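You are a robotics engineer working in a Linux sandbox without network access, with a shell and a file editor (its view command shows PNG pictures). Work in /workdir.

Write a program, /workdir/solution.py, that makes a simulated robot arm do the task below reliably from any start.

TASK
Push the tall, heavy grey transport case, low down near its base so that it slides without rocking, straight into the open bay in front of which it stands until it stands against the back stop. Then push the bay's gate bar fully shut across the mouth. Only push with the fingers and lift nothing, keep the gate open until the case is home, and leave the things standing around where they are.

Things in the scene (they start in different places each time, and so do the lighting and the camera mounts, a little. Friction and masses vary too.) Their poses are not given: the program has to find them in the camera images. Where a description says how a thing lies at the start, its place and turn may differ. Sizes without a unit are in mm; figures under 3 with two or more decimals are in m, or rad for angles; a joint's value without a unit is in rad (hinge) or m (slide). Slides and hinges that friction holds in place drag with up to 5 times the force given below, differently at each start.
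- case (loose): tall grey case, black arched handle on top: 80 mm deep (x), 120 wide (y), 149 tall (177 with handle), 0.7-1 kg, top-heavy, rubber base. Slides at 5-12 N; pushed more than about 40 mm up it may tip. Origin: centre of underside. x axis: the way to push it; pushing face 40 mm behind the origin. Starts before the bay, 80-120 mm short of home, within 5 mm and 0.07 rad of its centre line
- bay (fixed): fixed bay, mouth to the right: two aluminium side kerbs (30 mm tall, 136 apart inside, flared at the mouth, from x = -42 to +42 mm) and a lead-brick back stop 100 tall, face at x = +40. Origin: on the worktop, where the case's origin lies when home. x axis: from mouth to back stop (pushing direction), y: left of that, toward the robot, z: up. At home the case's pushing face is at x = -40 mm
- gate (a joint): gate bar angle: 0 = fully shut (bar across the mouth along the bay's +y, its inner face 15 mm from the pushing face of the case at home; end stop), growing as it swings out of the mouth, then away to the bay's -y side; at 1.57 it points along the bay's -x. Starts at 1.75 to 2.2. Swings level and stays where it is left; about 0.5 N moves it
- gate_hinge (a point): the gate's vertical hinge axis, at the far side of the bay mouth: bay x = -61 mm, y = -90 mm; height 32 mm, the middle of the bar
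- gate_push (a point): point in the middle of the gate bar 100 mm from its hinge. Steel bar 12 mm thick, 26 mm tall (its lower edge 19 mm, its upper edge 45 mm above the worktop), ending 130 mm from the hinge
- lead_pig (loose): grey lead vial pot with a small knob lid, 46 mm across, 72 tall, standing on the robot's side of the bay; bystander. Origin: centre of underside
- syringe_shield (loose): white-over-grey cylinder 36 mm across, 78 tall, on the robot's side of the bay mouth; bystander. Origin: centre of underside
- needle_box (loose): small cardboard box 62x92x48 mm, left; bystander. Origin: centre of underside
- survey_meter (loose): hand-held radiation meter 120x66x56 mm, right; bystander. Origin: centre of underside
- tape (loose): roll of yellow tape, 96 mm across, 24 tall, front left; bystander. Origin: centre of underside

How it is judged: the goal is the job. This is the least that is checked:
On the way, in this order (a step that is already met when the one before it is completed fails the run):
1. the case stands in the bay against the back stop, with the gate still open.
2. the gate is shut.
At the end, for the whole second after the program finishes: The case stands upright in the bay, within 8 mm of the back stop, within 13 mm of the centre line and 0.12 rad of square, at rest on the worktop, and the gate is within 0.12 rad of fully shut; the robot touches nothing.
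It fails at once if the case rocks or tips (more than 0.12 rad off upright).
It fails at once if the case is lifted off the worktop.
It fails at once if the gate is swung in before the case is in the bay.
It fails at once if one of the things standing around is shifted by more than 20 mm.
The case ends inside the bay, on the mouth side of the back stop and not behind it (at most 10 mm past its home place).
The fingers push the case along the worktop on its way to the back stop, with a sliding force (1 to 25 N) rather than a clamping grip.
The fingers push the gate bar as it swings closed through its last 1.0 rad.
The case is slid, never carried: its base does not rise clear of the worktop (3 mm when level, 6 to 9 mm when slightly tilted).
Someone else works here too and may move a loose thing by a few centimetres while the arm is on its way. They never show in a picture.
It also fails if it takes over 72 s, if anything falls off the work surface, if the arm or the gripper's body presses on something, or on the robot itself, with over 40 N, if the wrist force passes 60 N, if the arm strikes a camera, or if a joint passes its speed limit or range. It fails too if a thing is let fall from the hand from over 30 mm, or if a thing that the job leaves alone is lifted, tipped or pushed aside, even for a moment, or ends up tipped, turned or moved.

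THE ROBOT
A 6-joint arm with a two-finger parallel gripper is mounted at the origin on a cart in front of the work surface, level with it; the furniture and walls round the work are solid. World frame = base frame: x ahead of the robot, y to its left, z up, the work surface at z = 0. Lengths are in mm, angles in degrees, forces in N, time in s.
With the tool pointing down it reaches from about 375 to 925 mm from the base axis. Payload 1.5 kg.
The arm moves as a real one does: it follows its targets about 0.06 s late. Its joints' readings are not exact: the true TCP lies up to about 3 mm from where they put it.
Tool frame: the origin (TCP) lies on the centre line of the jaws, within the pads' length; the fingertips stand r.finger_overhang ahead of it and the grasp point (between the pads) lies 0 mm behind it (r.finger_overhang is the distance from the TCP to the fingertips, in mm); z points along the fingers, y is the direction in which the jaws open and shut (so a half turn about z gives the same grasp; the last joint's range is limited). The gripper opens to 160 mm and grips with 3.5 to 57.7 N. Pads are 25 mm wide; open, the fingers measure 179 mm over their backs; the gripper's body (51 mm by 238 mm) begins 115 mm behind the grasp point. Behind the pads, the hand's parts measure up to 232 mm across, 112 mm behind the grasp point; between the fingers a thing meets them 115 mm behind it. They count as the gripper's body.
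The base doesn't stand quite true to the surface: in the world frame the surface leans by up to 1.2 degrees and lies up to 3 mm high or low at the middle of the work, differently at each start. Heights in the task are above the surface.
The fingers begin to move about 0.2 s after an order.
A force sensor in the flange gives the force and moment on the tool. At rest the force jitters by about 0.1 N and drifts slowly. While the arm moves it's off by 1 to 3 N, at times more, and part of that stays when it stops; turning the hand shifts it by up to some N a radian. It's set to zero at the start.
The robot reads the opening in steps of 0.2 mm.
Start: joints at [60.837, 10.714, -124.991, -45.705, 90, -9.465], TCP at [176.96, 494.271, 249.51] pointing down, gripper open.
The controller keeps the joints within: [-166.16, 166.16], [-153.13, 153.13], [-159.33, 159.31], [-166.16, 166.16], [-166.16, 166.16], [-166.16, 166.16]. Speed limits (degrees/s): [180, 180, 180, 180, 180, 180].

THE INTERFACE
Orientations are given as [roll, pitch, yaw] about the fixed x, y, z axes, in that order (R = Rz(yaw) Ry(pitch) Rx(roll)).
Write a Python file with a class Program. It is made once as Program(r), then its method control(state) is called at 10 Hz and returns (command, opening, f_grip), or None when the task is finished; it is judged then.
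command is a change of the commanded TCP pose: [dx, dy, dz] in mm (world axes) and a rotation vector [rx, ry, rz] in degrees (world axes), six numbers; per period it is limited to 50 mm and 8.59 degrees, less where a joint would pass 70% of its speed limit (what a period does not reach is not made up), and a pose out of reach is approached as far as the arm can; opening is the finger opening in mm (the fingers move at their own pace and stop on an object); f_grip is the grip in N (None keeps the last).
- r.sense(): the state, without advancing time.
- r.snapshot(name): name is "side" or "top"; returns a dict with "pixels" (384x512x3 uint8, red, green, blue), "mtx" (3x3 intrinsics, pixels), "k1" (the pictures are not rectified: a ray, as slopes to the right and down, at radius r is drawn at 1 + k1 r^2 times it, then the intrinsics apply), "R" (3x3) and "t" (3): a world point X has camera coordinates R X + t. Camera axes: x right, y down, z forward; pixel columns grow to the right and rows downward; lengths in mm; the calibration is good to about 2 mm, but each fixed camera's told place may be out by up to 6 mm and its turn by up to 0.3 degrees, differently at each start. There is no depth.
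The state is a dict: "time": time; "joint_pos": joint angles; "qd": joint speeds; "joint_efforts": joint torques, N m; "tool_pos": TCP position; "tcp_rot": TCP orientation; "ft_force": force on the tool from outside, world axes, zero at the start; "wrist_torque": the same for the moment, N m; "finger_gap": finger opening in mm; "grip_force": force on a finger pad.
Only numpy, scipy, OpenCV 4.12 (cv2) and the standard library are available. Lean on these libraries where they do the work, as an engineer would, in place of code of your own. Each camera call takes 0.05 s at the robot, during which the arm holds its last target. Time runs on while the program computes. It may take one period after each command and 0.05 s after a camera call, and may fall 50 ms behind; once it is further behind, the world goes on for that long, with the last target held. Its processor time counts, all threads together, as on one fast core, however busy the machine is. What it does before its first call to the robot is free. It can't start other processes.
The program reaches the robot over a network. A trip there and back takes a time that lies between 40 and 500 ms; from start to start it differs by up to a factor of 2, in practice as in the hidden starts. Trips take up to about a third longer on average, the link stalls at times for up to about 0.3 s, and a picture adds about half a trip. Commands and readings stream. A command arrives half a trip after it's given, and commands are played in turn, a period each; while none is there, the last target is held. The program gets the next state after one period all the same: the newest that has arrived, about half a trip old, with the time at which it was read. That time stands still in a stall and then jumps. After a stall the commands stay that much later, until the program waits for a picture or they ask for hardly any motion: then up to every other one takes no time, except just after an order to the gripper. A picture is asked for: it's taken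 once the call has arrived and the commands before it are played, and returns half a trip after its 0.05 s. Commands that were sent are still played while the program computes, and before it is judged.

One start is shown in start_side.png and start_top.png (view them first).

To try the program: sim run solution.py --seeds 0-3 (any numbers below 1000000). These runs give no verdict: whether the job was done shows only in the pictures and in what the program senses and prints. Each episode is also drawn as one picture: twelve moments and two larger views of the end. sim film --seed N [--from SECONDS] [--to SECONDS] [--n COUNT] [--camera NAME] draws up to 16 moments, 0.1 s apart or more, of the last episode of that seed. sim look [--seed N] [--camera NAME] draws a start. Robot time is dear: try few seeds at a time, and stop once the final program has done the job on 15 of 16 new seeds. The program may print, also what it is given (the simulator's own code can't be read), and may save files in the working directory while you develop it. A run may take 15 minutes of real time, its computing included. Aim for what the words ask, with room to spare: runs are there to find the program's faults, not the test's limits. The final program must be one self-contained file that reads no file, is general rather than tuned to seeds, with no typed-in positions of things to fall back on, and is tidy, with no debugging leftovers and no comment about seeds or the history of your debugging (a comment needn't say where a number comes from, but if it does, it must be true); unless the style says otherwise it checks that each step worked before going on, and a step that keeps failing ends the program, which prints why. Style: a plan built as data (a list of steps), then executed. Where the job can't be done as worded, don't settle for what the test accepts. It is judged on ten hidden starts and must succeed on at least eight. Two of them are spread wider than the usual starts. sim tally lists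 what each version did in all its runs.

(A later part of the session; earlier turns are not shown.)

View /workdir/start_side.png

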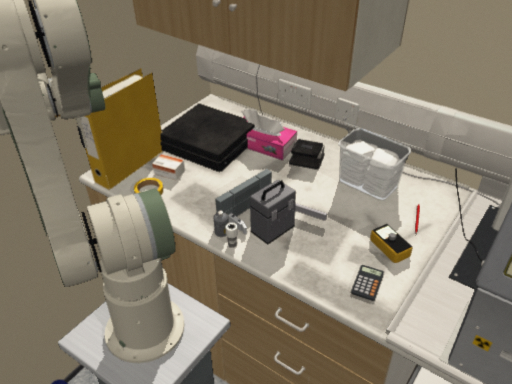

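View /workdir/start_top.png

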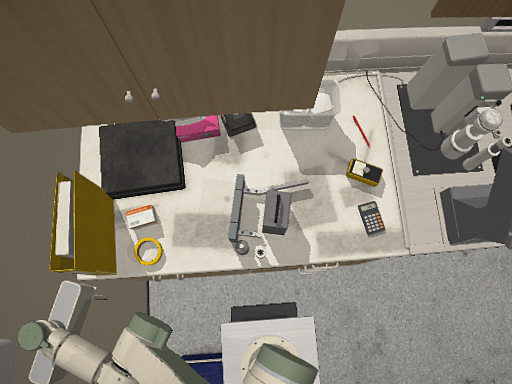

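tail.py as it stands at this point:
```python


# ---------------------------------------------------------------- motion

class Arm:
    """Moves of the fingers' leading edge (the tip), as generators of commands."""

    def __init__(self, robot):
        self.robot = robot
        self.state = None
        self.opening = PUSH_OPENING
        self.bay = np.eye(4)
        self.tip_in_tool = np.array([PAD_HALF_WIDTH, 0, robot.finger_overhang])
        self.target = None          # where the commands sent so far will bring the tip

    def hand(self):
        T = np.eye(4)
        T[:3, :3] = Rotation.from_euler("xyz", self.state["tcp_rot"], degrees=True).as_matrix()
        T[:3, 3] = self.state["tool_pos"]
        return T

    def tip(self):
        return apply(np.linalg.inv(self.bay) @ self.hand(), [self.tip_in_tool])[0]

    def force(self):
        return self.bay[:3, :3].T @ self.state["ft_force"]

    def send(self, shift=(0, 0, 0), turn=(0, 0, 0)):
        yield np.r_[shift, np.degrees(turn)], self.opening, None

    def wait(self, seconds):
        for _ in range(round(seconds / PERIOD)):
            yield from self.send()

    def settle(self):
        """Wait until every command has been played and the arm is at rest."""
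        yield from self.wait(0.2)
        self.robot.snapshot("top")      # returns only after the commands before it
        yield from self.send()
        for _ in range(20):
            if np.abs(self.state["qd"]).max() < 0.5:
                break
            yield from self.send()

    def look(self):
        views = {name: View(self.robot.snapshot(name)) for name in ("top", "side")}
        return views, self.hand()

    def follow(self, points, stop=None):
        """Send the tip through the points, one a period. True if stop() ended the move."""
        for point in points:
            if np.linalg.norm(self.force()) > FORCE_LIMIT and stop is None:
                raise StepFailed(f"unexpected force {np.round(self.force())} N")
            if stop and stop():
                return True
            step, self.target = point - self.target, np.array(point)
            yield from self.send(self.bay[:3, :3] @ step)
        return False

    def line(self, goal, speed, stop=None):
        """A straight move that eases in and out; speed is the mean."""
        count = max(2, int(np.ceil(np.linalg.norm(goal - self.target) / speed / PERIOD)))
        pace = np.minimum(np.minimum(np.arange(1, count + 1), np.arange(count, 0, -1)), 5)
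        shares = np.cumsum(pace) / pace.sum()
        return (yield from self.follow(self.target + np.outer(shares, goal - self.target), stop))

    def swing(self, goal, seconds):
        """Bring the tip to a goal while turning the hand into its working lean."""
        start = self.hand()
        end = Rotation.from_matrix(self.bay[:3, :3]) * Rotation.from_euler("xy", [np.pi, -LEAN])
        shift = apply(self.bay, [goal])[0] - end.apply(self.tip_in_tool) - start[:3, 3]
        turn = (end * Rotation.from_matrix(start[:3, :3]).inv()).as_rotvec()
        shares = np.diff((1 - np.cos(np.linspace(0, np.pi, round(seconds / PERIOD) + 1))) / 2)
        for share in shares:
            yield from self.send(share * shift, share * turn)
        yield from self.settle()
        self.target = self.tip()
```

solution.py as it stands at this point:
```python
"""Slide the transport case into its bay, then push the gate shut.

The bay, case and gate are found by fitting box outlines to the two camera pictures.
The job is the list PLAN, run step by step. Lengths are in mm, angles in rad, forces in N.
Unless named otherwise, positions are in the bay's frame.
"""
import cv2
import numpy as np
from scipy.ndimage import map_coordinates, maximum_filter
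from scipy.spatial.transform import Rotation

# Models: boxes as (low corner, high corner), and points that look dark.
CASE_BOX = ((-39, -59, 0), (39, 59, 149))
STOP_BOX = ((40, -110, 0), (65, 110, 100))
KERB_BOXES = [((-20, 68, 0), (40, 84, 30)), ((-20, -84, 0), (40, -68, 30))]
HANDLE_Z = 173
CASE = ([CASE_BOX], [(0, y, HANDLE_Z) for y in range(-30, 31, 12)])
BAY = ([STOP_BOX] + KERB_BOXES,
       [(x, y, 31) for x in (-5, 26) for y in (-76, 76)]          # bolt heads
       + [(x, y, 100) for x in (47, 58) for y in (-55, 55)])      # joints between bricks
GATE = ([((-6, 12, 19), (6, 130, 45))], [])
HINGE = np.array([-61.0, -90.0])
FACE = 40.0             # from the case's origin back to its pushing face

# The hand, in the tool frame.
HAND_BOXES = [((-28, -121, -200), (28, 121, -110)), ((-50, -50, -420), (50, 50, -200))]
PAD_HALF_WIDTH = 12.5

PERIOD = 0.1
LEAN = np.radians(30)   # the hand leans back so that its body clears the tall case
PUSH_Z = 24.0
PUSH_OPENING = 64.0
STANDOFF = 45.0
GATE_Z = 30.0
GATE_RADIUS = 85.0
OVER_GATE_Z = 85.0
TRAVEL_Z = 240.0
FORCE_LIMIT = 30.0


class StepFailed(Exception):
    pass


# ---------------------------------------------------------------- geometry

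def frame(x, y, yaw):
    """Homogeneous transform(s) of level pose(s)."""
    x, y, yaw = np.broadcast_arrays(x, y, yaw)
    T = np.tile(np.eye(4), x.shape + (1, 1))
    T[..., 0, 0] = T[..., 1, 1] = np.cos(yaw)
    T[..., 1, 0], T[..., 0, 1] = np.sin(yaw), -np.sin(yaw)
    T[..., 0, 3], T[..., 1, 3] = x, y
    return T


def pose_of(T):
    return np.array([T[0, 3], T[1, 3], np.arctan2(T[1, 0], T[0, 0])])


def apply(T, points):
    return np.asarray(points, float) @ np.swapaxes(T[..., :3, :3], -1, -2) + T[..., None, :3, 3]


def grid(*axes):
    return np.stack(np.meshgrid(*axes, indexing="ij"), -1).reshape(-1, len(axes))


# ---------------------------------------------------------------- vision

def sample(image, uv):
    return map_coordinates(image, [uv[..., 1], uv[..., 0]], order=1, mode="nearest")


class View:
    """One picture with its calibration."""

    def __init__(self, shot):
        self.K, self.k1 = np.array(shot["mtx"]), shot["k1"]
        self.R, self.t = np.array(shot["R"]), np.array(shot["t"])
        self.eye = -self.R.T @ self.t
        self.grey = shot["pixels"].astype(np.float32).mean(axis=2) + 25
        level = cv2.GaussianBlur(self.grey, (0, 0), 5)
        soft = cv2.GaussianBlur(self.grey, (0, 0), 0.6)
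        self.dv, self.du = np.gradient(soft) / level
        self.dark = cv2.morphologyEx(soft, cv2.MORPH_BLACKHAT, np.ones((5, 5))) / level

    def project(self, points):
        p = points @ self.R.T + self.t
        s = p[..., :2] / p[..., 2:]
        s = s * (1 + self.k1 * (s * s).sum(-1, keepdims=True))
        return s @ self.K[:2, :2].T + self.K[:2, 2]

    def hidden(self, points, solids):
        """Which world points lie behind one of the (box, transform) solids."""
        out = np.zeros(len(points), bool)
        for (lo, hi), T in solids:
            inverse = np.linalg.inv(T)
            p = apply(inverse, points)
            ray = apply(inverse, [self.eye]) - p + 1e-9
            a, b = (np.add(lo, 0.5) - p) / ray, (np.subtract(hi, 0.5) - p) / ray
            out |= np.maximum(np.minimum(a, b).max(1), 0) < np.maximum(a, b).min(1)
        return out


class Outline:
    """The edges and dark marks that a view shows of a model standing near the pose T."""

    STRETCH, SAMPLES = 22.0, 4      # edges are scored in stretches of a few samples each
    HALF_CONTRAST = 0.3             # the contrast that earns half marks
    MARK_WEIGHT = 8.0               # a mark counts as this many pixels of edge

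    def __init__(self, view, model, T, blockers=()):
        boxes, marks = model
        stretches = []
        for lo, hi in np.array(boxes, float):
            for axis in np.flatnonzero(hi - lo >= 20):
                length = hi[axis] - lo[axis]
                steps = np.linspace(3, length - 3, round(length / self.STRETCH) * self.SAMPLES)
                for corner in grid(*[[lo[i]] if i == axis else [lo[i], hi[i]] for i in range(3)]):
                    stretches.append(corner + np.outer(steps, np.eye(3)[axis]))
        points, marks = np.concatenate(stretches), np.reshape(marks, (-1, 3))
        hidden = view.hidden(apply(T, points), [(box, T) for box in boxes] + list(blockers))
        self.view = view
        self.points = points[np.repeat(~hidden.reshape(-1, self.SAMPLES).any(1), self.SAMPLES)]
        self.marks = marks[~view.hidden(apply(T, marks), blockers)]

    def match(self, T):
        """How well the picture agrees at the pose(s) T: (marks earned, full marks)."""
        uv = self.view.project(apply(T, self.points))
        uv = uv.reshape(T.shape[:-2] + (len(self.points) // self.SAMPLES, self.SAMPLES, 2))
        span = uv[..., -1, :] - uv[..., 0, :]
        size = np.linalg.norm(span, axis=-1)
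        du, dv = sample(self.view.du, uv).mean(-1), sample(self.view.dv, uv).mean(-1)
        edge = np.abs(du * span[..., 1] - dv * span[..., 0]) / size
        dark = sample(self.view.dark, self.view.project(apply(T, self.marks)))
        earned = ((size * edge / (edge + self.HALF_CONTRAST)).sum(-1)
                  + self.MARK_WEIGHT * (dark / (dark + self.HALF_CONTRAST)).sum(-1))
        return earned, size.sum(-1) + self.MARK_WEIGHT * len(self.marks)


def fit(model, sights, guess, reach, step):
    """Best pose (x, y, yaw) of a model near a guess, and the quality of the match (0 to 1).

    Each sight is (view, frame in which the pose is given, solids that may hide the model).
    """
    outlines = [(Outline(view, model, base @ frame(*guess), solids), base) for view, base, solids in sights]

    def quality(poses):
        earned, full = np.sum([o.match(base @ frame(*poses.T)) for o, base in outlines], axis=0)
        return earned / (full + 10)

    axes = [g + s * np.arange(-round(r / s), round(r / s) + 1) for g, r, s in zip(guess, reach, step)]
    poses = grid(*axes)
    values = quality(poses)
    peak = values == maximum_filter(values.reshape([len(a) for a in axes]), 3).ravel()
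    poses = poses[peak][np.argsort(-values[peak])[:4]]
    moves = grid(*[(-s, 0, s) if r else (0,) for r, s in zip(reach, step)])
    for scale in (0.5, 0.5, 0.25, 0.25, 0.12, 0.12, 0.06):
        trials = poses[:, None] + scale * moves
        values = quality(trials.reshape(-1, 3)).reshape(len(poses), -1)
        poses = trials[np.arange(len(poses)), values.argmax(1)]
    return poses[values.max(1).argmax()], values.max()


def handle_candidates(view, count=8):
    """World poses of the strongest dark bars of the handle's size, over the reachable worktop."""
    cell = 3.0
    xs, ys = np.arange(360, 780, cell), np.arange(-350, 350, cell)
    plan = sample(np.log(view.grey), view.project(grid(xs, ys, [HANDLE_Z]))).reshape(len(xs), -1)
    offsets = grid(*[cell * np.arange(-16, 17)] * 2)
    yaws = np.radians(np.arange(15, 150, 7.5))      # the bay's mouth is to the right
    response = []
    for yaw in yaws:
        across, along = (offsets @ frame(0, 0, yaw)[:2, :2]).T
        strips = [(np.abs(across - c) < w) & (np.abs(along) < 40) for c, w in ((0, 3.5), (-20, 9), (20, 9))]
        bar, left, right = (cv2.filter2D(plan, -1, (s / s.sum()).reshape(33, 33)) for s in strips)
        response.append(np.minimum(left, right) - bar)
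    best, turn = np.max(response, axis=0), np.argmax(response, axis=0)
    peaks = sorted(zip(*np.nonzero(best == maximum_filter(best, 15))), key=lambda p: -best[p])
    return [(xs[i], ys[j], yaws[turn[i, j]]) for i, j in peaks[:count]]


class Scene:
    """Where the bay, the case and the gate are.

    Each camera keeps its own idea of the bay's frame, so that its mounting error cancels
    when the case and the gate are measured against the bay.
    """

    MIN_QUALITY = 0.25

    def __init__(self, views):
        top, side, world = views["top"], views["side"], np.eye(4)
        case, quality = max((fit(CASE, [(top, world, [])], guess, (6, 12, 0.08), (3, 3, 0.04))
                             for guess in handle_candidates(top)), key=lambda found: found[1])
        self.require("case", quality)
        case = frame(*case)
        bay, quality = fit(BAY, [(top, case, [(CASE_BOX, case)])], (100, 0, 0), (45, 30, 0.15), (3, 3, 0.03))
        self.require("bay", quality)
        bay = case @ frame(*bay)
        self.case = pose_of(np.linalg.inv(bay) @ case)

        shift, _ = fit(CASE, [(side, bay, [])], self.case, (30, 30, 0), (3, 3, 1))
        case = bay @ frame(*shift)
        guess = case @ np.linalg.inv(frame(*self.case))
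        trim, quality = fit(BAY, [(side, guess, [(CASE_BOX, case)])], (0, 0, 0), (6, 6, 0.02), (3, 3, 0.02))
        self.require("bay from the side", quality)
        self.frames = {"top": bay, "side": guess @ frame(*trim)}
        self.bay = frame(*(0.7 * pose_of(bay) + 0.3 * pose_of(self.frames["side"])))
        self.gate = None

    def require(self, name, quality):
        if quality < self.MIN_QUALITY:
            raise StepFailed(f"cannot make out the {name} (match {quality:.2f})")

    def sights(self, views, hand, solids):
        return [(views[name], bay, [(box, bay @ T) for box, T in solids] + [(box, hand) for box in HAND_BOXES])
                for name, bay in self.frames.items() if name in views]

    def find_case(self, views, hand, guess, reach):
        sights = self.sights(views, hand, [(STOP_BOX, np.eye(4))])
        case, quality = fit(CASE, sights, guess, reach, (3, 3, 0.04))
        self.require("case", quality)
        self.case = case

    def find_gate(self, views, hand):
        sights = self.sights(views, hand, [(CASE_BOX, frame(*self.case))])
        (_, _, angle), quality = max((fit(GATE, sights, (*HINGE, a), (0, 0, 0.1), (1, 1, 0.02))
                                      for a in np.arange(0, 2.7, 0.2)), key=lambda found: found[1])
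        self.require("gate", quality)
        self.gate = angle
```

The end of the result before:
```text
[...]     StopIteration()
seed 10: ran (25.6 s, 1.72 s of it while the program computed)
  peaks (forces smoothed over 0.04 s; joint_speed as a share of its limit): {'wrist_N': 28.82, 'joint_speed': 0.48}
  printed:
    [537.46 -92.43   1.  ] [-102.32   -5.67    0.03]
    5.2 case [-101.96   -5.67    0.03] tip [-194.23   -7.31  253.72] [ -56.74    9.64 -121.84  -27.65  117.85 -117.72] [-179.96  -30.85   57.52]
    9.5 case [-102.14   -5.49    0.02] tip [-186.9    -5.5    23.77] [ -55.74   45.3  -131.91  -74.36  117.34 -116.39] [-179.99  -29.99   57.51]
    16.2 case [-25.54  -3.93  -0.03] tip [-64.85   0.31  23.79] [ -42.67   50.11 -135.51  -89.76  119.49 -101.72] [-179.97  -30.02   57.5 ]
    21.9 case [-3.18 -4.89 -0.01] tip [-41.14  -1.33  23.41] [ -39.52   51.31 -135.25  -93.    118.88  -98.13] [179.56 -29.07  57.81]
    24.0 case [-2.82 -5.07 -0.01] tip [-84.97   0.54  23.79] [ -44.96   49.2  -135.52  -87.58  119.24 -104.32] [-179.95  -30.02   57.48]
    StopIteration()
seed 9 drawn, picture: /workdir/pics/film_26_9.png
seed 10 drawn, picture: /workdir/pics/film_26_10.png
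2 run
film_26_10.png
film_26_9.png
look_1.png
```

```bash
cd /workdir; cat > e.py <<'E'
import pickle,glob,cv2,numpy as np
np.set_printoptions(precision=1,suppress=True,linewidth=170,threshold=100000)
for k,f in enumerate(sorted(glob.glob('data/e_*'))[-2:]):
    log,sh=pickle.load(open(f,'rb'))
    if k==0:
        print(np.array(log)[30:])
        cv2.imwrite('z.png',cv2.vconcat([cv2.hconcat([cv2.resize(s[n]['pixels'][100:340,180:420,::-1],None,fx=1.7,fy=1.7) for s in sh]) for n in('top','side')]))
E
python3 e.py
```

View /workdir/z.png

View /workdir/pics/film_26_10.png

```text
[[   9.2 -187.    -5.7   24.  -186.9   -5.3   23.7    0.6    0.7   -0.2]
 [   9.5 -185.5   -5.7   24.  -186.9   -5.5   23.8    0.9    0.2   -0.5]
 [  10.3 -182.5   -5.6   24.  -186.9   -5.6   23.9    1.     0.4   -0.3]
 [  10.4 -178.    -5.6   24.  -186.5   -5.7   24.     0.6    0.1   -0.7]
 [  10.5 -172.    -5.6   24.  -183.9   -6.1   24.6    0.1   -0.2   -0.3]
 [  10.6 -166.1   -5.5   24.  -179.5   -5.8   24.4    0.2   -0.    -0.5]
 [  10.7 -161.6   -5.5   24.  -174.1   -5.6   24.1   -0.3    0.    -0.2]
 [  10.8 -158.6   -5.5   24.  -167.2   -5.2   23.9    0.     0.2    0.4]
 [  10.9 -157.1   -5.5   24.  -162.    -5.    23.7    0.8    0.7   -0.2]
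 [  11.  -156.7   -5.5   24.  -158.8   -5.1   23.7    0.9    0.4   -0.6]
 [  11.1 -155.9   -5.4   24.  -157.3   -5.2   23.8    0.4    0.5   -0.1]
 [  11.2 -154.6   -5.3   24.  -156.7   -5.3   23.9    0.6    0.5   -0.4]
 [  11.3 -152.9   -5.2   24.  -156.4   -5.4   23.9    0.2    0.1   -0.3]
 [  11.4 -150.7   -5.1   24.  -155.2   -5.3   23.9    0.4    0.4   -0.2]
 [  11.5 -148.6   -5.    24.  -153.5   -5.1   23.9    0.3    0.1   -0.3]
 [  11.6 -146.4   -4.9   24.  -151.2   -5.    23.9    0.5   -0.1    0.1]
 [  11.7 -144.3   -4.7   24.  -149.1   -4.7   23.8    0.5    0.4   -0.3]
 [  11.8 -142.1   -4.6   24.  -146.7   -4.6   23.8    0.7    0.4   -0.4]
 [  11.9 -140.    -4.5   24.  -144.6   -4.5   23.8    0.5    0.2   -0.5]
 [  12.  -137.9   -4.3   24.  -143.3   -4.5   23.7   -2.3    0.6    1.4]
 [  12.1 -135.7   -4.2   24.  -142.9   -4.6   23.5   -6.3    2.2    4.1]
 [  12.2 -133.6   -4.1   24.  -140.3   -4.2   23.5   -5.1    1.3    3.4]
 [  12.3 -131.4   -4.    24.  -138.5   -4.1   23.5   -6.2    2.     3.5]
 [  12.4 -129.3   -3.8   24.  -136.2   -3.9   23.5   -5.6    2.     4.3]
 [  12.5 -127.1   -3.7   24.  -134.3   -4.    23.4   -6.6    2.2    3.7]
 [  12.6 -125.    -3.6   24.  -132.2   -4.1   23.5   -5.     0.4    1.2]
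 [  12.7 -122.9   -3.4   24.  -129.9   -4.    23.5   -4.5   -0.     1.1]
 [  12.8 -120.7   -3.3   24.  -127.9   -4.    23.5   -4.3   -0.6    0.9]
 [  12.9 -118.6   -3.2   24.  -125.6   -3.9   23.5   -4.5   -0.5    1.3]
 [  13.  -116.4   -3.1   24.  -124.7   -3.8   23.5   -4.4   -0.4    1.3]
 [  13.1 -114.3   -2.9   24.  -121.3   -3.6   23.5   -4.5    0.     1.1]
 [  13.2 -112.1   -2.8   24.  -119.7   -3.5   23.5   -5.1    0.1    1.1]
 [  13.3 -110.    -2.7   24.  -117.4   -3.3   23.6   -4.2   -0.8    0.2]
 [  13.4 -107.9   -2.6   24.  -114.9   -3.1   23.6   -4.8   -0.3    0.2]
 [  13.5 -105.7   -2.4   24.  -112.6   -2.8   23.5   -4.1   -0.4    0.7]
 [  13.6 -103.6   -2.3   24.  -110.3   -2.6   23.5   -4.4   -0.     0.3]
 [  13.7 -101.4   -2.2   24.  -107.9   -2.4   23.6   -4.2   -0.4   -0.1]
 [  13.8  -99.3   -2.    24.  -105.3   -2.1   23.6   -4.4   -0.6   -0.4]
 [  13.9  -97.1   -1.9   24.  -102.8   -1.9   23.6   -3.9   -0.3   -0.6]
 [  14.   -95.    -1.8   24.  -100.7   -1.7   23.6   -3.9   -0.1   -1.2]
 [  14.1  -92.9   -1.7   24.   -98.5   -1.6   23.6   -3.8   -0.2   -0.8]
 [  14.2  -90.7   -1.5   24.   -96.3   -1.4   23.6   -3.9   -0.1   -1.4]
 [  14.3  -88.6   -1.4   24.   -94.1   -1.3   23.7   -3.2    0.6   -1. ]
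 [  14.4  -86.4   -1.3   24.   -92.    -1.2   23.7   -4.     0.6   -1.5]
 [  14.5  -84.3   -1.1   24.   -89.8   -1.    23.7   -3.8   -0.    -1.4]
 [  14.6  -82.1   -1.    24.   -87.7   -0.9   23.7   -3.3   -0.1   -2.3]
 [  14.7  -80.    -0.9   24.   -85.5   -0.8   23.7   -3.3    0.2   -2. ]
 [  14.8  -77.9   -0.8   24.   -83.2   -0.7   23.7   -3.     0.3   -2.6]
 [  14.9  -75.7   -0.6   24.   -81.    -0.6   23.7   -3.3    0.2   -2.4]
 [  15.   -73.6   -0.5   24.   -79.1   -0.5   23.7   -3.3    0.1   -2.4]
 [  15.1  -71.4   -0.4   24.   -77.    -0.3   23.7   -2.9   -0.7   -2.4]
 [  15.2  -69.3   -0.3   24.   -74.8   -0.2   23.7   -3.1    0.5   -2.1]
 [  15.3  -67.6   -0.2   24.   -72.7   -0.1   23.8   -3.3    0.3   -2.5]
 [  15.4  -66.3   -0.1   24.   -70.6   -0.    23.8   -2.6   -0.    -2.1]
 [  15.5  -65.4   -0.    24.   -68.3    0.1   23.8   -2.8   -0.1   -2.5]
 [  15.6  -65.     0.    24.   -66.8    0.2   23.8   -3.2   -0.    -2.4]
 [  15.7  -65.     0.    24.   -65.7    0.3   23.8   -3.     0.1   -2.3]
 [  15.8  -65.     0.    24.   -65.     0.3   23.8   -2.8   -0.3   -2.5]
 [  15.9  -65.     0.    24.   -64.8    0.3   23.8   -3.2   -0.1   -2.4]
 [  16.2  -64.9    0.    24.   -64.8    0.3   23.8   -3.3    0.1   -2.6]
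 [  16.6  -64.6    0.    24.   -64.9    0.3   23.8   -3.1   -0.1   -2.6]
 [  16.7  -64.2    0.    24.   -64.8    0.3   23.8   -2.8    0.1   -2.6]
 [  16.8  -63.7    0.    24.   -64.8    0.3   23.8   -3.5    0.8   -2.3]
 [  16.9  -63.1    0.    24.   -64.3    0.3   23.8   -2.8    0.1   -2.6]
 [  17.   -62.5    0.    24.   -63.8    0.3   23.8   -3.2    0.3   -2.4]
 [  17.1  -61.8    0.    24.   -63.2    0.3   23.8   -3.5    0.4   -2.5]
 [  17.2  -61.2    0.    24.   -62.4    0.4   23.8   -3.1    0.2   -2.2]
 [  17.3  -60.5    0.    24.   -61.8    0.4   23.8   -3.5    0.2   -2.5]
 [  17.4  -59.9    0.    24.   -61.2    0.4   23.8   -3.5   -0.4   -2.1]
 [  17.5  -59.3    0.    24.   -60.6    0.4   23.8   -3.3    0.2   -2.2]
 [  17.6  -58.6    0.    24.   -59.9    0.4   23.8   -3.4    0.2   -2.4]
 [  17.7  -58.     0.    24.   -59.3    0.4   23.8   -3.5    0.3   -2. ]
 [  17.8  -57.4    0.    24.   -58.7    0.5   23.8   -3.2    0.1   -1.9]
 [  17.9  -56.7    0.    24.   -58.     0.5   23.8   -3.6    0.3   -1.9]
 [  18.   -56.1    0.    24.   -57.5    0.4   23.8   -3.7    0.3   -1.8]
 [  18.1  -55.5    0.    24.   -56.8    0.4   23.8   -3.5    0.4   -1.8]
 [  18.2  -54.8    0.    24.   -56.2    0.4   23.8   -3.8    0.3   -1.8]
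 [  18.3  -54.2    0.    24.   -55.5    0.4   23.8   -3.4    0.4   -1.9]
 [  18.4  -53.5    0.    24.   -54.8    0.3   23.8   -3.3    0.6   -1.9]
 [  18.5  -52.9    0.    24.   -54.3    0.4   23.8   -3.4    0.2   -2.2]
 [  18.6  -52.3    0.    24.   -53.6    0.3   23.8   -3.4    0.4   -2.6]
 [  18.7  -51.6    0.    24.   -53.     0.3   23.8   -3.5    0.5   -2.5]
 [  18.8  -51.     0.    24.   -52.3    0.3   23.8   -3.4    0.2   -2.6]
 [  18.9  -50.4    0.    24.   -51.8    0.3   23.8   -3.5    0.8   -2.3]
 [  19.   -49.7    0.    24.   -51.1    0.3   23.8   -3.4    0.7   -2.2]
 [  19.1  -49.1    0.    24.   -50.4    0.3   23.8   -3.3    0.5   -2.5]
 [  19.2  -48.5    0.    24.   -49.8    0.3   23.8   -3.3    0.    -2.2]
 [  19.3  -47.8    0.    24.   -49.2    0.3   23.8   -3.2    0.4   -2.3]
 [  19.4  -47.2    0.    24.   -48.5    0.3   23.8   -3.3    0.4   -2. ]
 [  19.5  -46.5    0.    24.   -47.9    0.3   23.8   -3.4    0.5   -2.2]
 [  19.6  -45.9    0.    24.   -47.3    0.3   23.8   -3.2    0.3   -2.5]
 [  19.7  -45.3    0.    24.   -46.6    0.3   23.8   -2.8    0.2   -2.6]
 [  19.8  -44.6    0.    24.   -46.     0.3   23.8   -3.2    0.4   -2. ]
 [  19.9  -44.     0.    24.   -45.4    0.3   23.8   -3.2    0.3   -2.5]
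 [  20.   -43.4    0.    24.   -44.7    0.3   23.8   -3.5    0.3   -2.4]
 [  20.1  -42.7    0.    24.   -44.     0.3   23.8   -2.8    0.4   -2.7]
 [  20.2  -42.1    0.    24.   -43.4    0.3   23.8   -3.3    0.3   -2. ]
 [  20.3  -41.5    0.    24.   -42.8    0.3   23.8   -3.     0.2   -2.4]
 [  20.4  -40.8    0.    24.   -42.4    0.2   23.8   -4.4    1.    -1.4]
 [  20.5  -40.2    0.    24.   -42.2    0.1   23.7   -5.7    0.9   -0.6]
 [  20.6  -39.5    0.    24.   -42.1    0.    23.6   -7.5    1.6    0.4]
 [  20.7  -38.9    0.    24.   -42.    -0.1   23.6   -9.     2.     1.6]
 [  20.8  -38.3    0.    24.   -41.8   -0.3   23.6  -10.5    2.4    3. ]
 [  20.9  -37.6    0.    24.   -41.8   -0.4   23.5  -12.3    3.4    4.5]
 [  21.   -37.     0.    24.   -41.6   -0.5   23.5  -13.9    4.1    6.4]
 [  21.1  -36.4    0.    24.   -41.5   -0.7   23.5  -15.7    4.9    8. ]
 [  21.2  -35.7    0.    24.   -41.5   -0.8   23.4  -17.6    5.6    9.7]
 [  21.3  -35.1    0.    24.   -41.4   -0.9   23.4  -19.4    6.2   11.4]
 [  21.4  -35.1    0.    24.   -41.3   -1.1   23.4  -20.8    7.    12.7]
 [  21.5  -35.1    0.    24.   -41.2   -1.2   23.4  -22.5    7.7   14.2]
 [  21.6  -35.1    0.    24.   -41.1   -1.3   23.4  -23.     7.7   14.7]
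 [  21.9  -36.2    0.    24.   -41.1   -1.3   23.4  -22.9    7.4   14.6]
 [  22.3  -38.4    0.    24.   -41.1   -1.4   23.4  -22.9    7.3   14.3]
 [  22.4  -41.8    0.    24.   -41.1   -1.3   23.4  -21.4    6.7   13.4]
 [  22.5  -46.2    0.    24.   -41.3   -1.2   23.6  -14.6    3.     7. ]
 [  22.6  -51.8    0.    24.   -41.6   -1.1   23.8   -6.3   -0.1   -0.8]
 [  22.7  -57.3    0.    24.   -42.2   -0.7   24.6    0.2   -0.2   -1.4]
 [  22.8  -62.9    0.    24.   -47.    -0.3   24.7    1.7    0.5   -0.2]
 [  22.9  -68.4    0.    24.   -54.3   -0.2   24.5    1.3    0.1   -0.3]
 [  23.   -74.     0.    24.   -60.6   -0.1   24.3    1.6    0.1   -0.1]
 [  23.1  -78.4    0.    24.   -66.1    0.    24.2    0.9   -0.3    0.2]
 [  23.2  -81.8    0.    24.   -71.9    0.1   24.     1.3    0.2   -0.2]
 [  23.3  -84.     0.    24.   -76.7    0.    24.     0.9   -0.3    0.2]
 [  23.4  -85.1    0.    24.   -80.5    0.2   24.     0.9    0.2   -0.3]
 [  23.5  -85.1    0.    24.   -83.2    0.3   23.9    1.6    0.4   -0.2]
 [  23.6  -85.1    0.    24.   -84.6    0.5   23.8    1.3   -0.2   -0. ]
 [  23.7  -85.1    0.    24.   -84.9    0.5   23.8    1.5    0.1   -0.2]]
```

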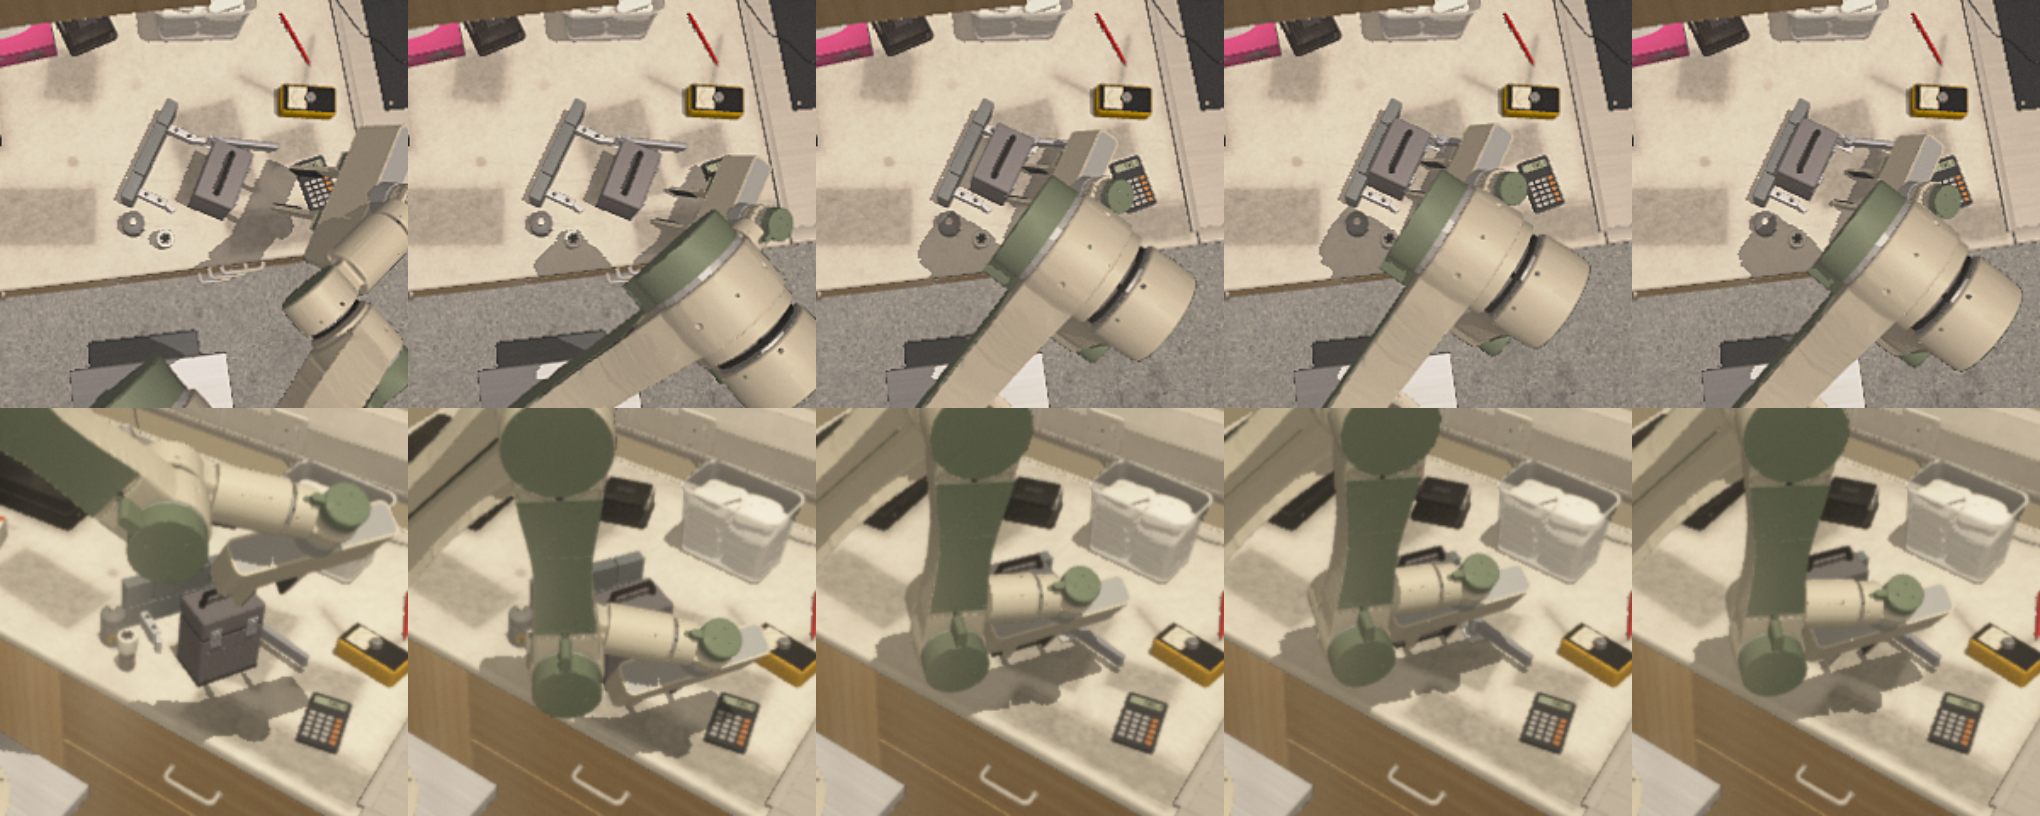

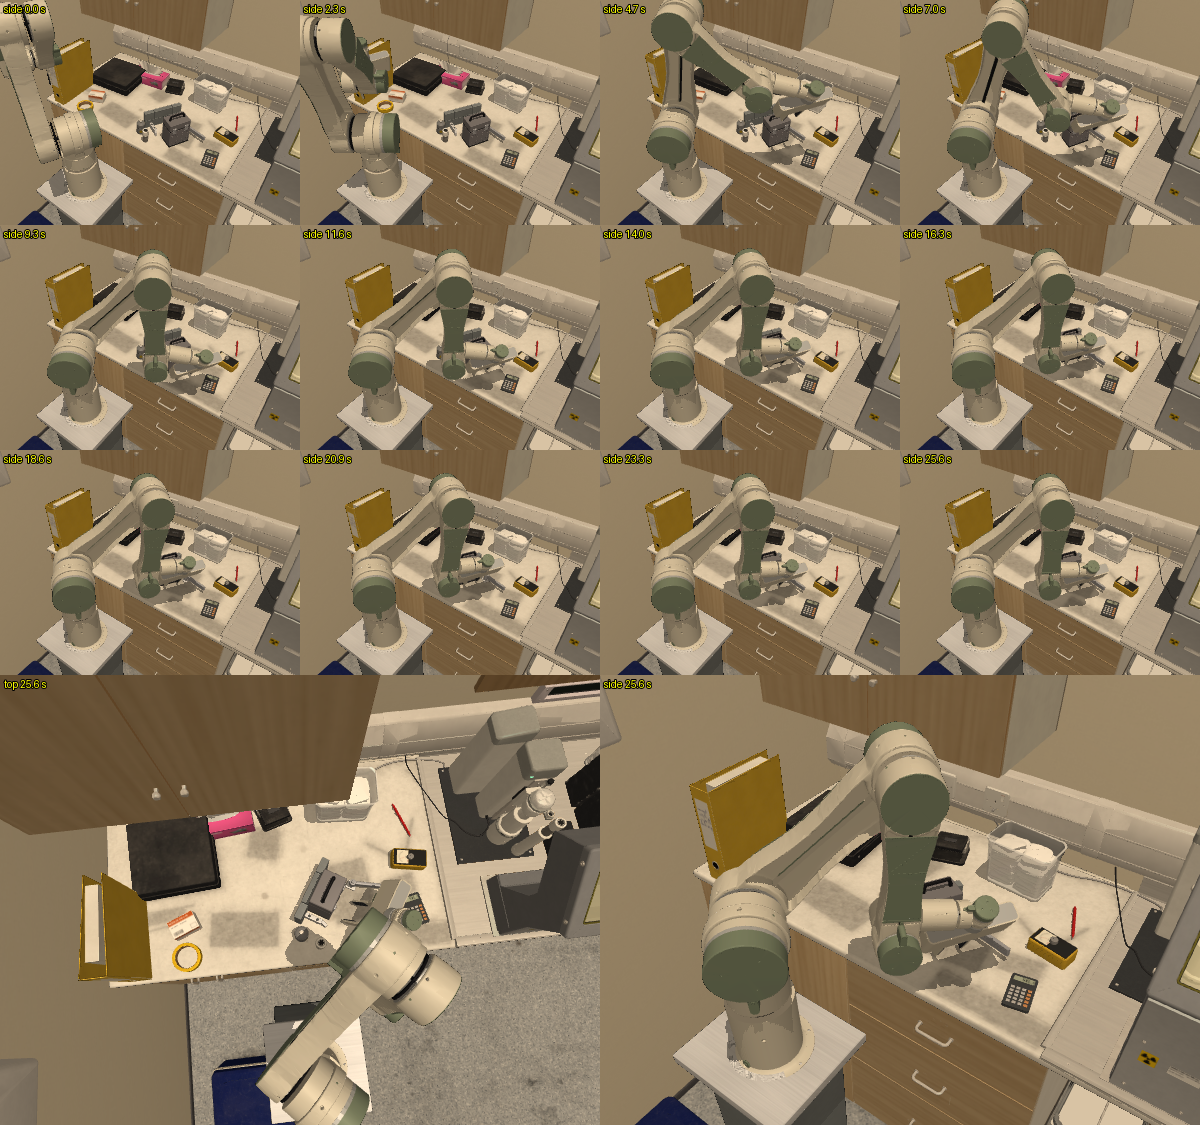

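```bash
cd /workdir; python3 - <<'E'
s=open('head.py').read()
i=s.index("# The hand, in the tool");j=s.index("class StepFailed")
s=s[:i]+'''GATE_HALF_THICKNESS = 6.0
GATE_WIDEST = 2.2       # the widest the gate is said to start

# The hand, in the tool frame. "The tip" is the leading edge of the fingertips.
HAND_BOXES = [((-28, -121, -200), (28, 121, -110)), ((-50, -50, -320), (50, 50, -200))]
PAD_HALF_WIDTH = 12.5
LEAN = np.radians(30)   # the hand leans back so that its body clears the tall case
TIP_LEAD = 16.0         # how far the tip is ahead of the leaning fingers' middle, at the gate's height

PERIOD = 0.1
HOVER_Z, STANDOFF_Z, PUSH_Z = 240.0, 55.0, 23.0
STANDOFF = 50.0
PUSH_OPENING = 64.0     # two contacts, well apart, keep the case square
STEER_SLOPE = 0.5       # sideways per forward travel that the case follows without slipping
OVER_GATE_Z, GATE_Z = 90.0, 31.0
GATE_RADIUS = 85.0
GATE_CLEARANCE = 45.0
CAMERA_ERROR = 14.0     # allowance for the pictures' error against the arm
CREEP_SPEED = 7.0
STOP_FORCE = 6.0        # rise in force that marks an end stop
BUMP_FORCE, JAM_FORCE = 10.0, 24.0
TRIES = 3
TIME_LIMIT = 68.0


'''+s[j:]
s=s.replace("FACE = 40.0             # from the case's origin back to its pushing face\n\nGATE_HALF","FACE = 40.0             # from the case's origin back to its pushing face\nGATE_HALF")
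s=s.replace("import cv2\n","from collections import Counter, namedtuple\n\nimport cv2\n")
open('head2.py','w').write(s)
E
cat > tail.py <<'E'


# ---------------------------------------------------------------- motion

def ramp(start, goal, speed):
    """Points, one a period, of a straight move that eases in and out at a mean speed."""
    span = np.subtract(goal, start)
    beats = np.arange(1, max(2, np.ceil(np.linalg.norm(span) / speed / PERIOD)) + 1)
    pace = np.minimum(np.minimum(beats, beats[::-1]), 4)
    return start + np.outer(np.cumsum(pace) / pace.sum(), span)


class Arm:
    """Moves of the tip in the bay's frame. Each move is a generator of commands."""

    YIELD_GAIN, YIELD_RANGE = 0.2, 4.0      # mm/s per N of vertical drag, and at most this far

    def __init__(self, robot):
        self.robot = robot
        self.state = None
        self.opening = PUSH_OPENING
        self.bay = np.eye(4)
        self.tip_in_tool = np.array([PAD_HALF_WIDTH, 0, robot.finger_overhang])
        self.target = None                  # where the commands sent so far will bring the tip
        self.tare = np.zeros(3)
        self.give = 0.0                     # height given up to vertical drag

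    def hand(self):
        T = np.eye(4)
        T[:3, :3] = Rotation.from_euler("xyz", self.state["tcp_rot"], degrees=True).as_matrix()
        T[:3, 3] = self.state["tool_pos"]
        return T

    def tip(self):
        return apply(np.linalg.inv(self.bay) @ self.hand(), [self.tip_in_tool])[0]

    def force(self):
        return self.bay[:3, :3].T @ (self.state["ft_force"] - self.tare)

    def zero_force(self):
        self.tare = np.array(self.state["ft_force"])

    def look(self, cameras=("top", "side")):
        return {name: View(self.robot.snapshot(name)) for name in cameras}

    def send(self, shift=(0, 0, 0), turn=(0, 0, 0)):
        yield np.r_[shift, np.degrees(turn)], self.opening, None

    def settle(self):
        """Wait until every command has been played and the arm is at rest."""
        yield from self.send()
        self.robot.snapshot("top")          # returns only after the commands before it
        for _ in range(20):
            yield from self.send()
            if np.abs(self.state["qd"]).max() < 0.5:
                break

    def follow(self, points, limit=BUMP_FORCE, until=None, yielding=False):
        """Send the tip through points, one a period; True if until() ended the move.

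        When yielding, the tip's height gives way so that it neither lifts nor presses down what it pushes.
        """
        read_at = self.state["time"]
        for point in points:
            force = self.force()
            if until and until():
                return True
            if np.linalg.norm(force) > limit:
                raise StepFailed(f"blocked at {np.round(self.tip())} by {np.linalg.norm(force):.0f} N")
            if yielding and self.state["time"] > read_at:
                read_at = self.state["time"]
                self.give = np.clip(self.give + self.YIELD_GAIN * PERIOD * force[2],
                                    -self.YIELD_RANGE, self.YIELD_RANGE)
            point = point + [0, 0, self.give * yielding]
            step, self.target = point - self.target, point
            yield from self.send(self.bay[:3, :3] @ step)
        return False

    def line(self, goal, speed, limit=BUMP_FORCE):
        yield from self.follow(ramp(self.target, goal, speed), limit)

    def creep_to_stop(self, start, distance, yielding=False):
        """Creep along x until something stands firm; returns the tip's x there."""
        resistance = -self.force()[0]
        points = ramp(start, np.add(start, (distance, 0, 0)), CREEP_SPEED)
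        stopped = yield from self.follow(points, JAM_FORCE + STOP_FORCE,
                                         lambda: -self.force()[0] > resistance + STOP_FORCE, yielding)
        yield from self.settle()
        if not stopped:
            raise StepFailed("felt no end stop")
        return self.tip()[0]

    def swing(self, goal):
        """Bring the tip to a goal through free air, turning the hand into its working lean."""
        start = self.hand()
        end = Rotation.from_matrix(self.bay[:3, :3]) * Rotation.from_euler("xy", [np.pi, -LEAN])
        shift = apply(self.bay, [goal])[0] - end.apply(self.tip_in_tool) - start[:3, 3]
        turn = (end * Rotation.from_matrix(start[:3, :3]).inv()).as_rotvec()
        periods = 6 + round(np.linalg.norm(shift) / 27)
        for share in np.diff(-np.cos(np.linspace(0, np.pi, periods + 1))) / 2:
            yield from self.send(share * shift, share * turn)
        yield from self.settle()
        self.target = self.tip()
        if np.linalg.norm(self.target - goal) > 20:
            raise StepFailed(f"cannot reach {np.round(goal)}")

    def withdraw(self, back, height):
        """Back away from whatever the fingers touch, then rise."""
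        yield from self.line(self.target - [back, 0, 0], 50, limit=np.inf)
        yield from self.line([*self.target[:2], height], 170, limit=JAM_FORCE)
        yield from self.settle()


# ---------------------------------------------------------------- the job

class Job:
    """The steps of the plan. Each one checks its own result and raises StepFailed if it is wrong."""

    def __init__(self, arm):
        self.arm = arm
        self.scene = None
        self.home_x = -FACE         # the tip's x with the case at home; measured by touch

    def behind_case(self, gap, height):
        """The point a gap behind the rearmost part of the case's face, in line with its middle."""
        x, y, yaw = self.scene.case
        return np.array([x - FACE * np.cos(yaw) - 45 * abs(np.sin(yaw)) - gap, y - FACE * np.sin(yaw), height])

    def gate_arc(self, angles, height):
        """Tip points that keep the fingers' middle on a circle round the hinge."""
        angles = np.atleast_1d(angles)
        x = HINGE[0] + self.home_x + FACE + TIP_LEAD - GATE_RADIUS * np.sin(angles)
        return np.c_[x, HINGE[1] + GATE_RADIUS * np.cos(angles), np.full(len(angles), height)]

    def gate_start(self):
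        return max(self.scene.gate, GATE_WIDEST) + GATE_CLEARANCE / GATE_RADIUS

    def survey(self):
        yield from self.arm.send()
        views = self.arm.look()
        self.scene = Scene(views)
        self.scene.find_gate(views, self.arm.hand(), 1.6, 2.5)
        self.arm.bay = self.scene.bay

    def hover(self):
        arm = self.arm
        yield from arm.swing(self.behind_case(STANDOFF + 10, HOVER_Z))
        self.scene.find_case(arm.look(), arm.hand(), self.scene.case, (48, 48, 0.24))
        yield from arm.swing(self.behind_case(STANDOFF + 10, HOVER_Z))

    def lower(self):
        arm, scene = self.arm, self.scene
        arm.zero_force()
        yield from arm.line(self.behind_case(STANDOFF, STANDOFF_Z), 130)
        yield from arm.settle()
        scene.find_case(arm.look(["top"]), arm.hand(), scene.case, (48, 48, 0.16))

    def push_case(self):
        arm = self.arm
        arm.zero_force()
        arm.give = 0.0
        start = self.behind_case(CAMERA_ERROR + 4, PUSH_Z)
        touch = self.behind_case(0, PUSH_Z)
        near_home = np.array([-FACE - CAMERA_ERROR, 0, PUSH_Z])
        yield from arm.line([arm.target[0], start[1], STANDOFF_Z], 50)
        yield from arm.line(start, 50)
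        path = ramp(start, [max(near_home[0], start[0]), 0, PUSH_Z], 22)
        steered = np.clip((path[:, 0] - touch[0]) * STEER_SLOPE, 0, abs(touch[1]))
        path[:, 1] = touch[1] - np.sign(touch[1]) * steered
        yield from arm.follow(path, JAM_FORCE, yielding=True)
        x = yield from arm.creep_to_stop(path[-1], 2 * CAMERA_ERROR + 12, yielding=True)
        if abs(x + FACE) > CAMERA_ERROR + 4:
            raise StepFailed(f"the case stopped {-FACE - x:.0f} mm short of home")
        self.home_x = x

    def check_case(self):
        arm, scene = self.arm, self.scene
        yield from arm.withdraw(60, OVER_GATE_Z)
        arm.opening = 0.0
        yield from arm.line([-190, -90, HOVER_Z], 150)
        yield from arm.settle()
        scene.find_case(arm.look(), arm.hand(), (-15, 0, 0), (24, 18, 0.12))
        x, y, yaw = scene.case
        if x < -6 or abs(y) > 11 or abs(yaw) > 0.1:
            raise StepFailed(f"the case is not home: x {x:.0f} mm, y {y:.0f} mm, turned {yaw:.2f} rad")

    def reach_behind_gate(self):
        arm = self.arm
        yield from arm.line(self.gate_arc(self.gate_start(), OVER_GATE_Z)[0], 150)
        yield from arm.settle()
        arm.zero_force()
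        yield from arm.line(self.gate_arc(self.gate_start(), GATE_Z)[0], 50)

    def push_gate(self):
        arm = self.arm
        shut_x = self.home_x + FACE + HINGE[0] - GATE_HALF_THICKNESS
        last = np.arcsin((TIP_LEAD + GATE_HALF_THICKNESS + 5) / GATE_RADIUS)     # 5 mm short of shut
        path = self.gate_arc(ramp([self.gate_start()], [last], 0.45)[:, 0], GATE_Z)
        yield from arm.follow(path, 15)
        x = yield from arm.creep_to_stop(path[-1], 18)
        if abs(x - shut_x) > 5:
            raise StepFailed(f"the gate stopped {shut_x - x:.0f} mm short of shut")

    def check_gate(self):
        arm, scene = self.arm, self.scene
        yield from arm.withdraw(40, OVER_GATE_Z)
        yield from arm.line([-190, -90, HOVER_Z], 150)
        yield from arm.settle()
        scene.find_gate(arm.look(), arm.hand(), -0.1, 2.5)
        if scene.gate > 0.1:
            raise StepFailed(f"the gate stands {scene.gate:.2f} rad open")

    def recover(self):
        if self.arm.target is not None:
            yield from self.arm.withdraw(20, HOVER_Z)


# On failure the arm withdraws and the plan resumes at the step named by retry_from.
Step = namedtuple("Step", "name action retry_from")
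PLAN = [
    Step("survey the scene", Job.survey, "survey the scene"),
    Step("hover behind the case", Job.hover, "hover behind the case"),
    Step("lower the fingers", Job.lower, "hover behind the case"),
    Step("push the case home", Job.push_case, "hover behind the case"),
    Step("check the case", Job.check_case, "hover behind the case"),
    Step("reach behind the gate", Job.reach_behind_gate, "reach behind the gate"),
    Step("push the gate shut", Job.push_gate, "reach behind the gate"),
    Step("check the gate", Job.check_gate, "reach behind the gate"),
]


class Program:
    def __init__(self, r):
        self.arm = Arm(r)
        self.job = Job(self.arm)
        self.commands = self.execute(PLAN)

    def execute(self, plan):
        names, failures, index = [step.name for step in plan], Counter(), 0
        while index < len(plan):
            step = plan[index]
            try:
                yield from step.action(self.job)
                index += 1
            except StepFailed as why:
                failures[step.name] += 1
                print(f"{step.name}: {why}")
                yield from self.job.recover()
                if failures[step.name] == TRIES:
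                    raise StepFailed(f"'{step.name}' failed {TRIES} times") from why
                index = names.index(step.retry_from)
        print("done: the case is home and the gate is shut")

    def control(self, state):
        self.arm.state = state
        try:
            if state["time"] > TIME_LIMIT:
                raise StepFailed("out of time")
            return next(self.commands, None)
        except StepFailed as why:
            print(f"giving up: {why}")
            return None
E
cat head2.py tail.py > solution.py
cat > devtail.py <<'E'

import pickle,time as _t
np.set_printoptions(precision=2,suppress=True,linewidth=170)
_P=Program
class Program(_P):
    def __init__(s,r):
        super().__init__(r);s.log=[];s.shots=[];s.q=[]
        def look(cameras=("top","side")):
            sh={n:r.snapshot(n) for n in cameras};s.shots.append((sh,s.arm.state));return {n:View(v) for n,v in sh.items()}
        s.arm.look=look
        if not hasattr(Scene,'_r'): Scene._r=Scene.require
        def req(sc,n,q): s.q.append(round(float(q),2));Scene._r(sc,n,q)
        Scene.require=req
        def wrap(st):
            def f(job):
                n=len(s.log)
                try: yield from st.action(job)
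                finally:
                    sc=job.scene;L=np.array(s.log[n:] or [np.zeros(10)])
                    if sc: print('%.1f %-14s'%(s.arm.state['time'],st.name[:14]),'case',sc.case,'gate %.2f'%(sc.gate or 0),s.q,'tip',s.arm.tip().round(1),'Fmax %.1f'%np.linalg.norm(L[:,7:],axis=1).max(),pose_of(sc.bay) if st.name[:3]=='sur' else '')
                    s.q.clear()
            return st._replace(action=f)
        s.commands=s.execute([wrap(x) for x in PLAN])
    def control(s,st):
        c=super().control(st);a=s.arm
        if a.target is not None: s.log.append(np.r_[st['time'],a.target,a.tip(),a.force()])
        if c is None:
            tag='%d_%d'%tuple(pose_of(a.bay)[:2]);print('tag',tag)
            pickle.dump((s.log,s.shots,s.job.scene.__dict__),open('data/r_%d_%s.pkl'%(_t.time(),tag),'wb'))
        return c
E
cat solution.py devtail.py > dev.py; sim run dev.py --seeds 0-3
```

```text
seed 0: ran (37.8 s, 1.83 s of it while the program computed)
  peaks (forces smoothed over 0.04 s; joint_speed as a share of its limit): {'wrist_N': 34.68, 'joint_speed': 0.42}
  printed:
    0.1 survey the sce case [-89.42   3.85   0.03] gate 2.03 [0.41, 0.33, 0.28, 0.24] tip [150.7 598.3 234.3] Fmax 0.0 [579.43  33.88   0.95]
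    6.6 hover behind t case [-88.85   4.21   0.04] gate 2.03 [0.38] tip [-190.6    2.3  240.1] Fmax 4.8 
    8.6 lower the fing case [-88.85   4.03   0.04] gate 2.03 [0.41] tip [-180.6    2.    55.5] Fmax 2.1 
    17.8 push the case  case [-88.85   4.03   0.04] gate 2.03 [] tip [-38.9  -0.6  23.1] Fmax 19.7 
    21.7 check the case case [-1.86  0.93 -0.  ] gate 2.03 [0.28] tip [-189.7  -88.7  239.3] Fmax 22.2 
    25.2 reach behind t case [-1.86  0.93 -0.  ] gate 2.03 [] tip [ -78.  -167.8   40.1] Fmax 2.3 
    32.6 push the gate  case [-1.86  0.93 -0.  ] gate 2.03 [] tip [-65.1  -9.2  30. ] Fmax 24.9 
    36.2 check the gate case [-1.86  0.93 -0.  ] gate -0.01 [0.28] tip [-189.7  -88.7  239.2] Fmax 34.9 
    done: the case is home and the gate is shut
    tag 579_33
seed 1: ran (36.18 s, 1.86 s of it while the program computed)
  peaks (forces smoothed over 0.04 s; joint_speed as a share of its limit): {'wrist_N': 18.36, 'joint_speed': 0.41}
  printed:
    0.1 survey the sce case [-82.83  -6.37  -0.01] gate 2.01 [0.39, 0.37, 0.29, 0.25] tip [333.  500.5 234.4] Fmax 0.0 [533.73  18.14   1.22]
    6.8 hover behind t case [-82.65  -6.37   0.  ] gate 2.01 [0.36] tip [-183.    -6.9  240.1] Fmax 2.5 
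    8.6 lower the fing case [-82.83  -6.55  -0.01] gate 2.01 [0.39] tip [-173.    -7.2   55.3] Fmax 1.8 
    17.0 push the case  case [-82.83  -6.55  -0.01] gate 2.01 [] tip [-39.5  -0.6  22.5] Fmax 14.7 
    20.8 check the case case [-0.18 -1.68 -0.02] gate 2.01 [0.38] tip [-189.5  -89.1  239. ] Fmax 14.9 
    24.1 reach behind t case [-0.18 -1.68 -0.02] gate 2.01 [] tip [ -78.4 -167.5   32.8] Fmax 2.1 
    31.3 push the gate  case [-0.18 -1.68 -0.02] gate 2.01 [] tip [-65.7  -9.2  30.3] Fmax 16.1 
    34.6 check the gate case [-0.18 -1.68 -0.02] gate -0.01 [0.24] tip [-189.3  -89.2  239.2] Fmax 19.0 
    done: the case is home and the gate is shut
    tag 533_18
seed 2: ran (37.43 s, 1.71 s of it while the program computed)
  peaks (forces smoothed over 0.04 s; joint_speed as a share of its limit): {'wrist_N': 25.66, 'joint_speed': 0.43}
  printed:
    0.0 survey the sce case [-97.42   1.94  -0.05] gate 1.59 [0.39, 0.37, 0.26, 0.23] tip [223.6 621.3 230.8] Fmax 0.0 [572.45 -29.13   0.99]
    7.1 hover behind t case [-97.99   1.37  -0.07] gate 1.59 [0.36] tip [-201.     3.7  240. ] Fmax 1.4 
    9.0 lower the fing case [-97.42   1.94  -0.05] gate 1.59 [0.39] tip [-191.1    3.2   55.4] Fmax 2.0 
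    17.9 push the case  case [-97.42   1.94  -0.05] gate 1.59 [] tip [-43.9  -0.8  23.8] Fmax 16.8 
    21.8 check the case case [-1.5  -0.57  0.01] gate 1.59 [0.32] tip [-189.8  -89.   239.3] Fmax 20.5 
    25.1 reach behind t case [-1.5  -0.57  0.01] gate 1.59 [] tip [ -82.9 -167.4   36.3] Fmax 1.8 
    32.4 push the gate  case [-1.5  -0.57  0.01] gate 1.59 [] tip [-70.7  -9.1  30.2] Fmax 17.5 
    35.8 check the gate case [-1.5  -0.57  0.01] gate 0.01 [0.15] tip [-189.4  -89.   239.4] Fmax 25.7 
    done: the case is home and the gate is shut
    tag 572_-29
seed 3: ran (38.77 s, 1.96 s of it while the program computed)
  peaks (forces smoothed over 0.04 s; joint_speed as a share of its limit): {'wrist_N': 24.81, 'joint_speed': 0.42}
  printed:
    0.1 survey the sce case [-96.43  -0.69   0.02] gate 1.83 [0.44, 0.4, 0.31, 0.28] tip [185.9 534.3 234.3] Fmax 0.0 [551.5   77.29   1.05]
    6.5 hover behind t case [-96.25   0.81   0.02] gate 1.83 [0.39] tip [-197.4   -0.5  240.1] Fmax 0.8 
    8.4 lower the fing case [-96.25  -1.44   0.02] gate 1.83 [0.44] tip [-187.5   -0.8   55.4] Fmax 2.0 
    19.1 push the case  case [-96.25  -1.44   0.02] gate 1.83 [] tip [-32.4  -0.1  23.4] Fmax 19.1 
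    23.1 check the case case [-0.75 -1.68 -0.  ] gate 1.83 [0.37] tip [-189.8  -89.5  239.7] Fmax 25.0 
    26.7 reach behind t case [-0.75 -1.68 -0.  ] gate 1.83 [] tip [ -71.5 -167.6   32.8] Fmax 2.1 
    33.5 push the gate  case [-0.75 -1.68 -0.  ] gate 1.83 [] tip [-59.7  -9.   30.5] Fmax 15.2 
    37.0 check the gate case [-0.75 -1.68 -0.  ] gate -0.01 [0.31] tip [-189.6  -89.4  239.7] Fmax 18.0 
    done: the case is home and the gate is shut
    tag 551_77
seed 0 drawn, picture: /workdir/pics/film_30_0.png
seed 1 drawn, picture: /workdir/pics/film_30_1.png
seed 2 drawn, picture: /workdir/pics/film_30_2.png
seed 3 drawn, picture: /workdir/pics/film_30_3.png
4 run
```

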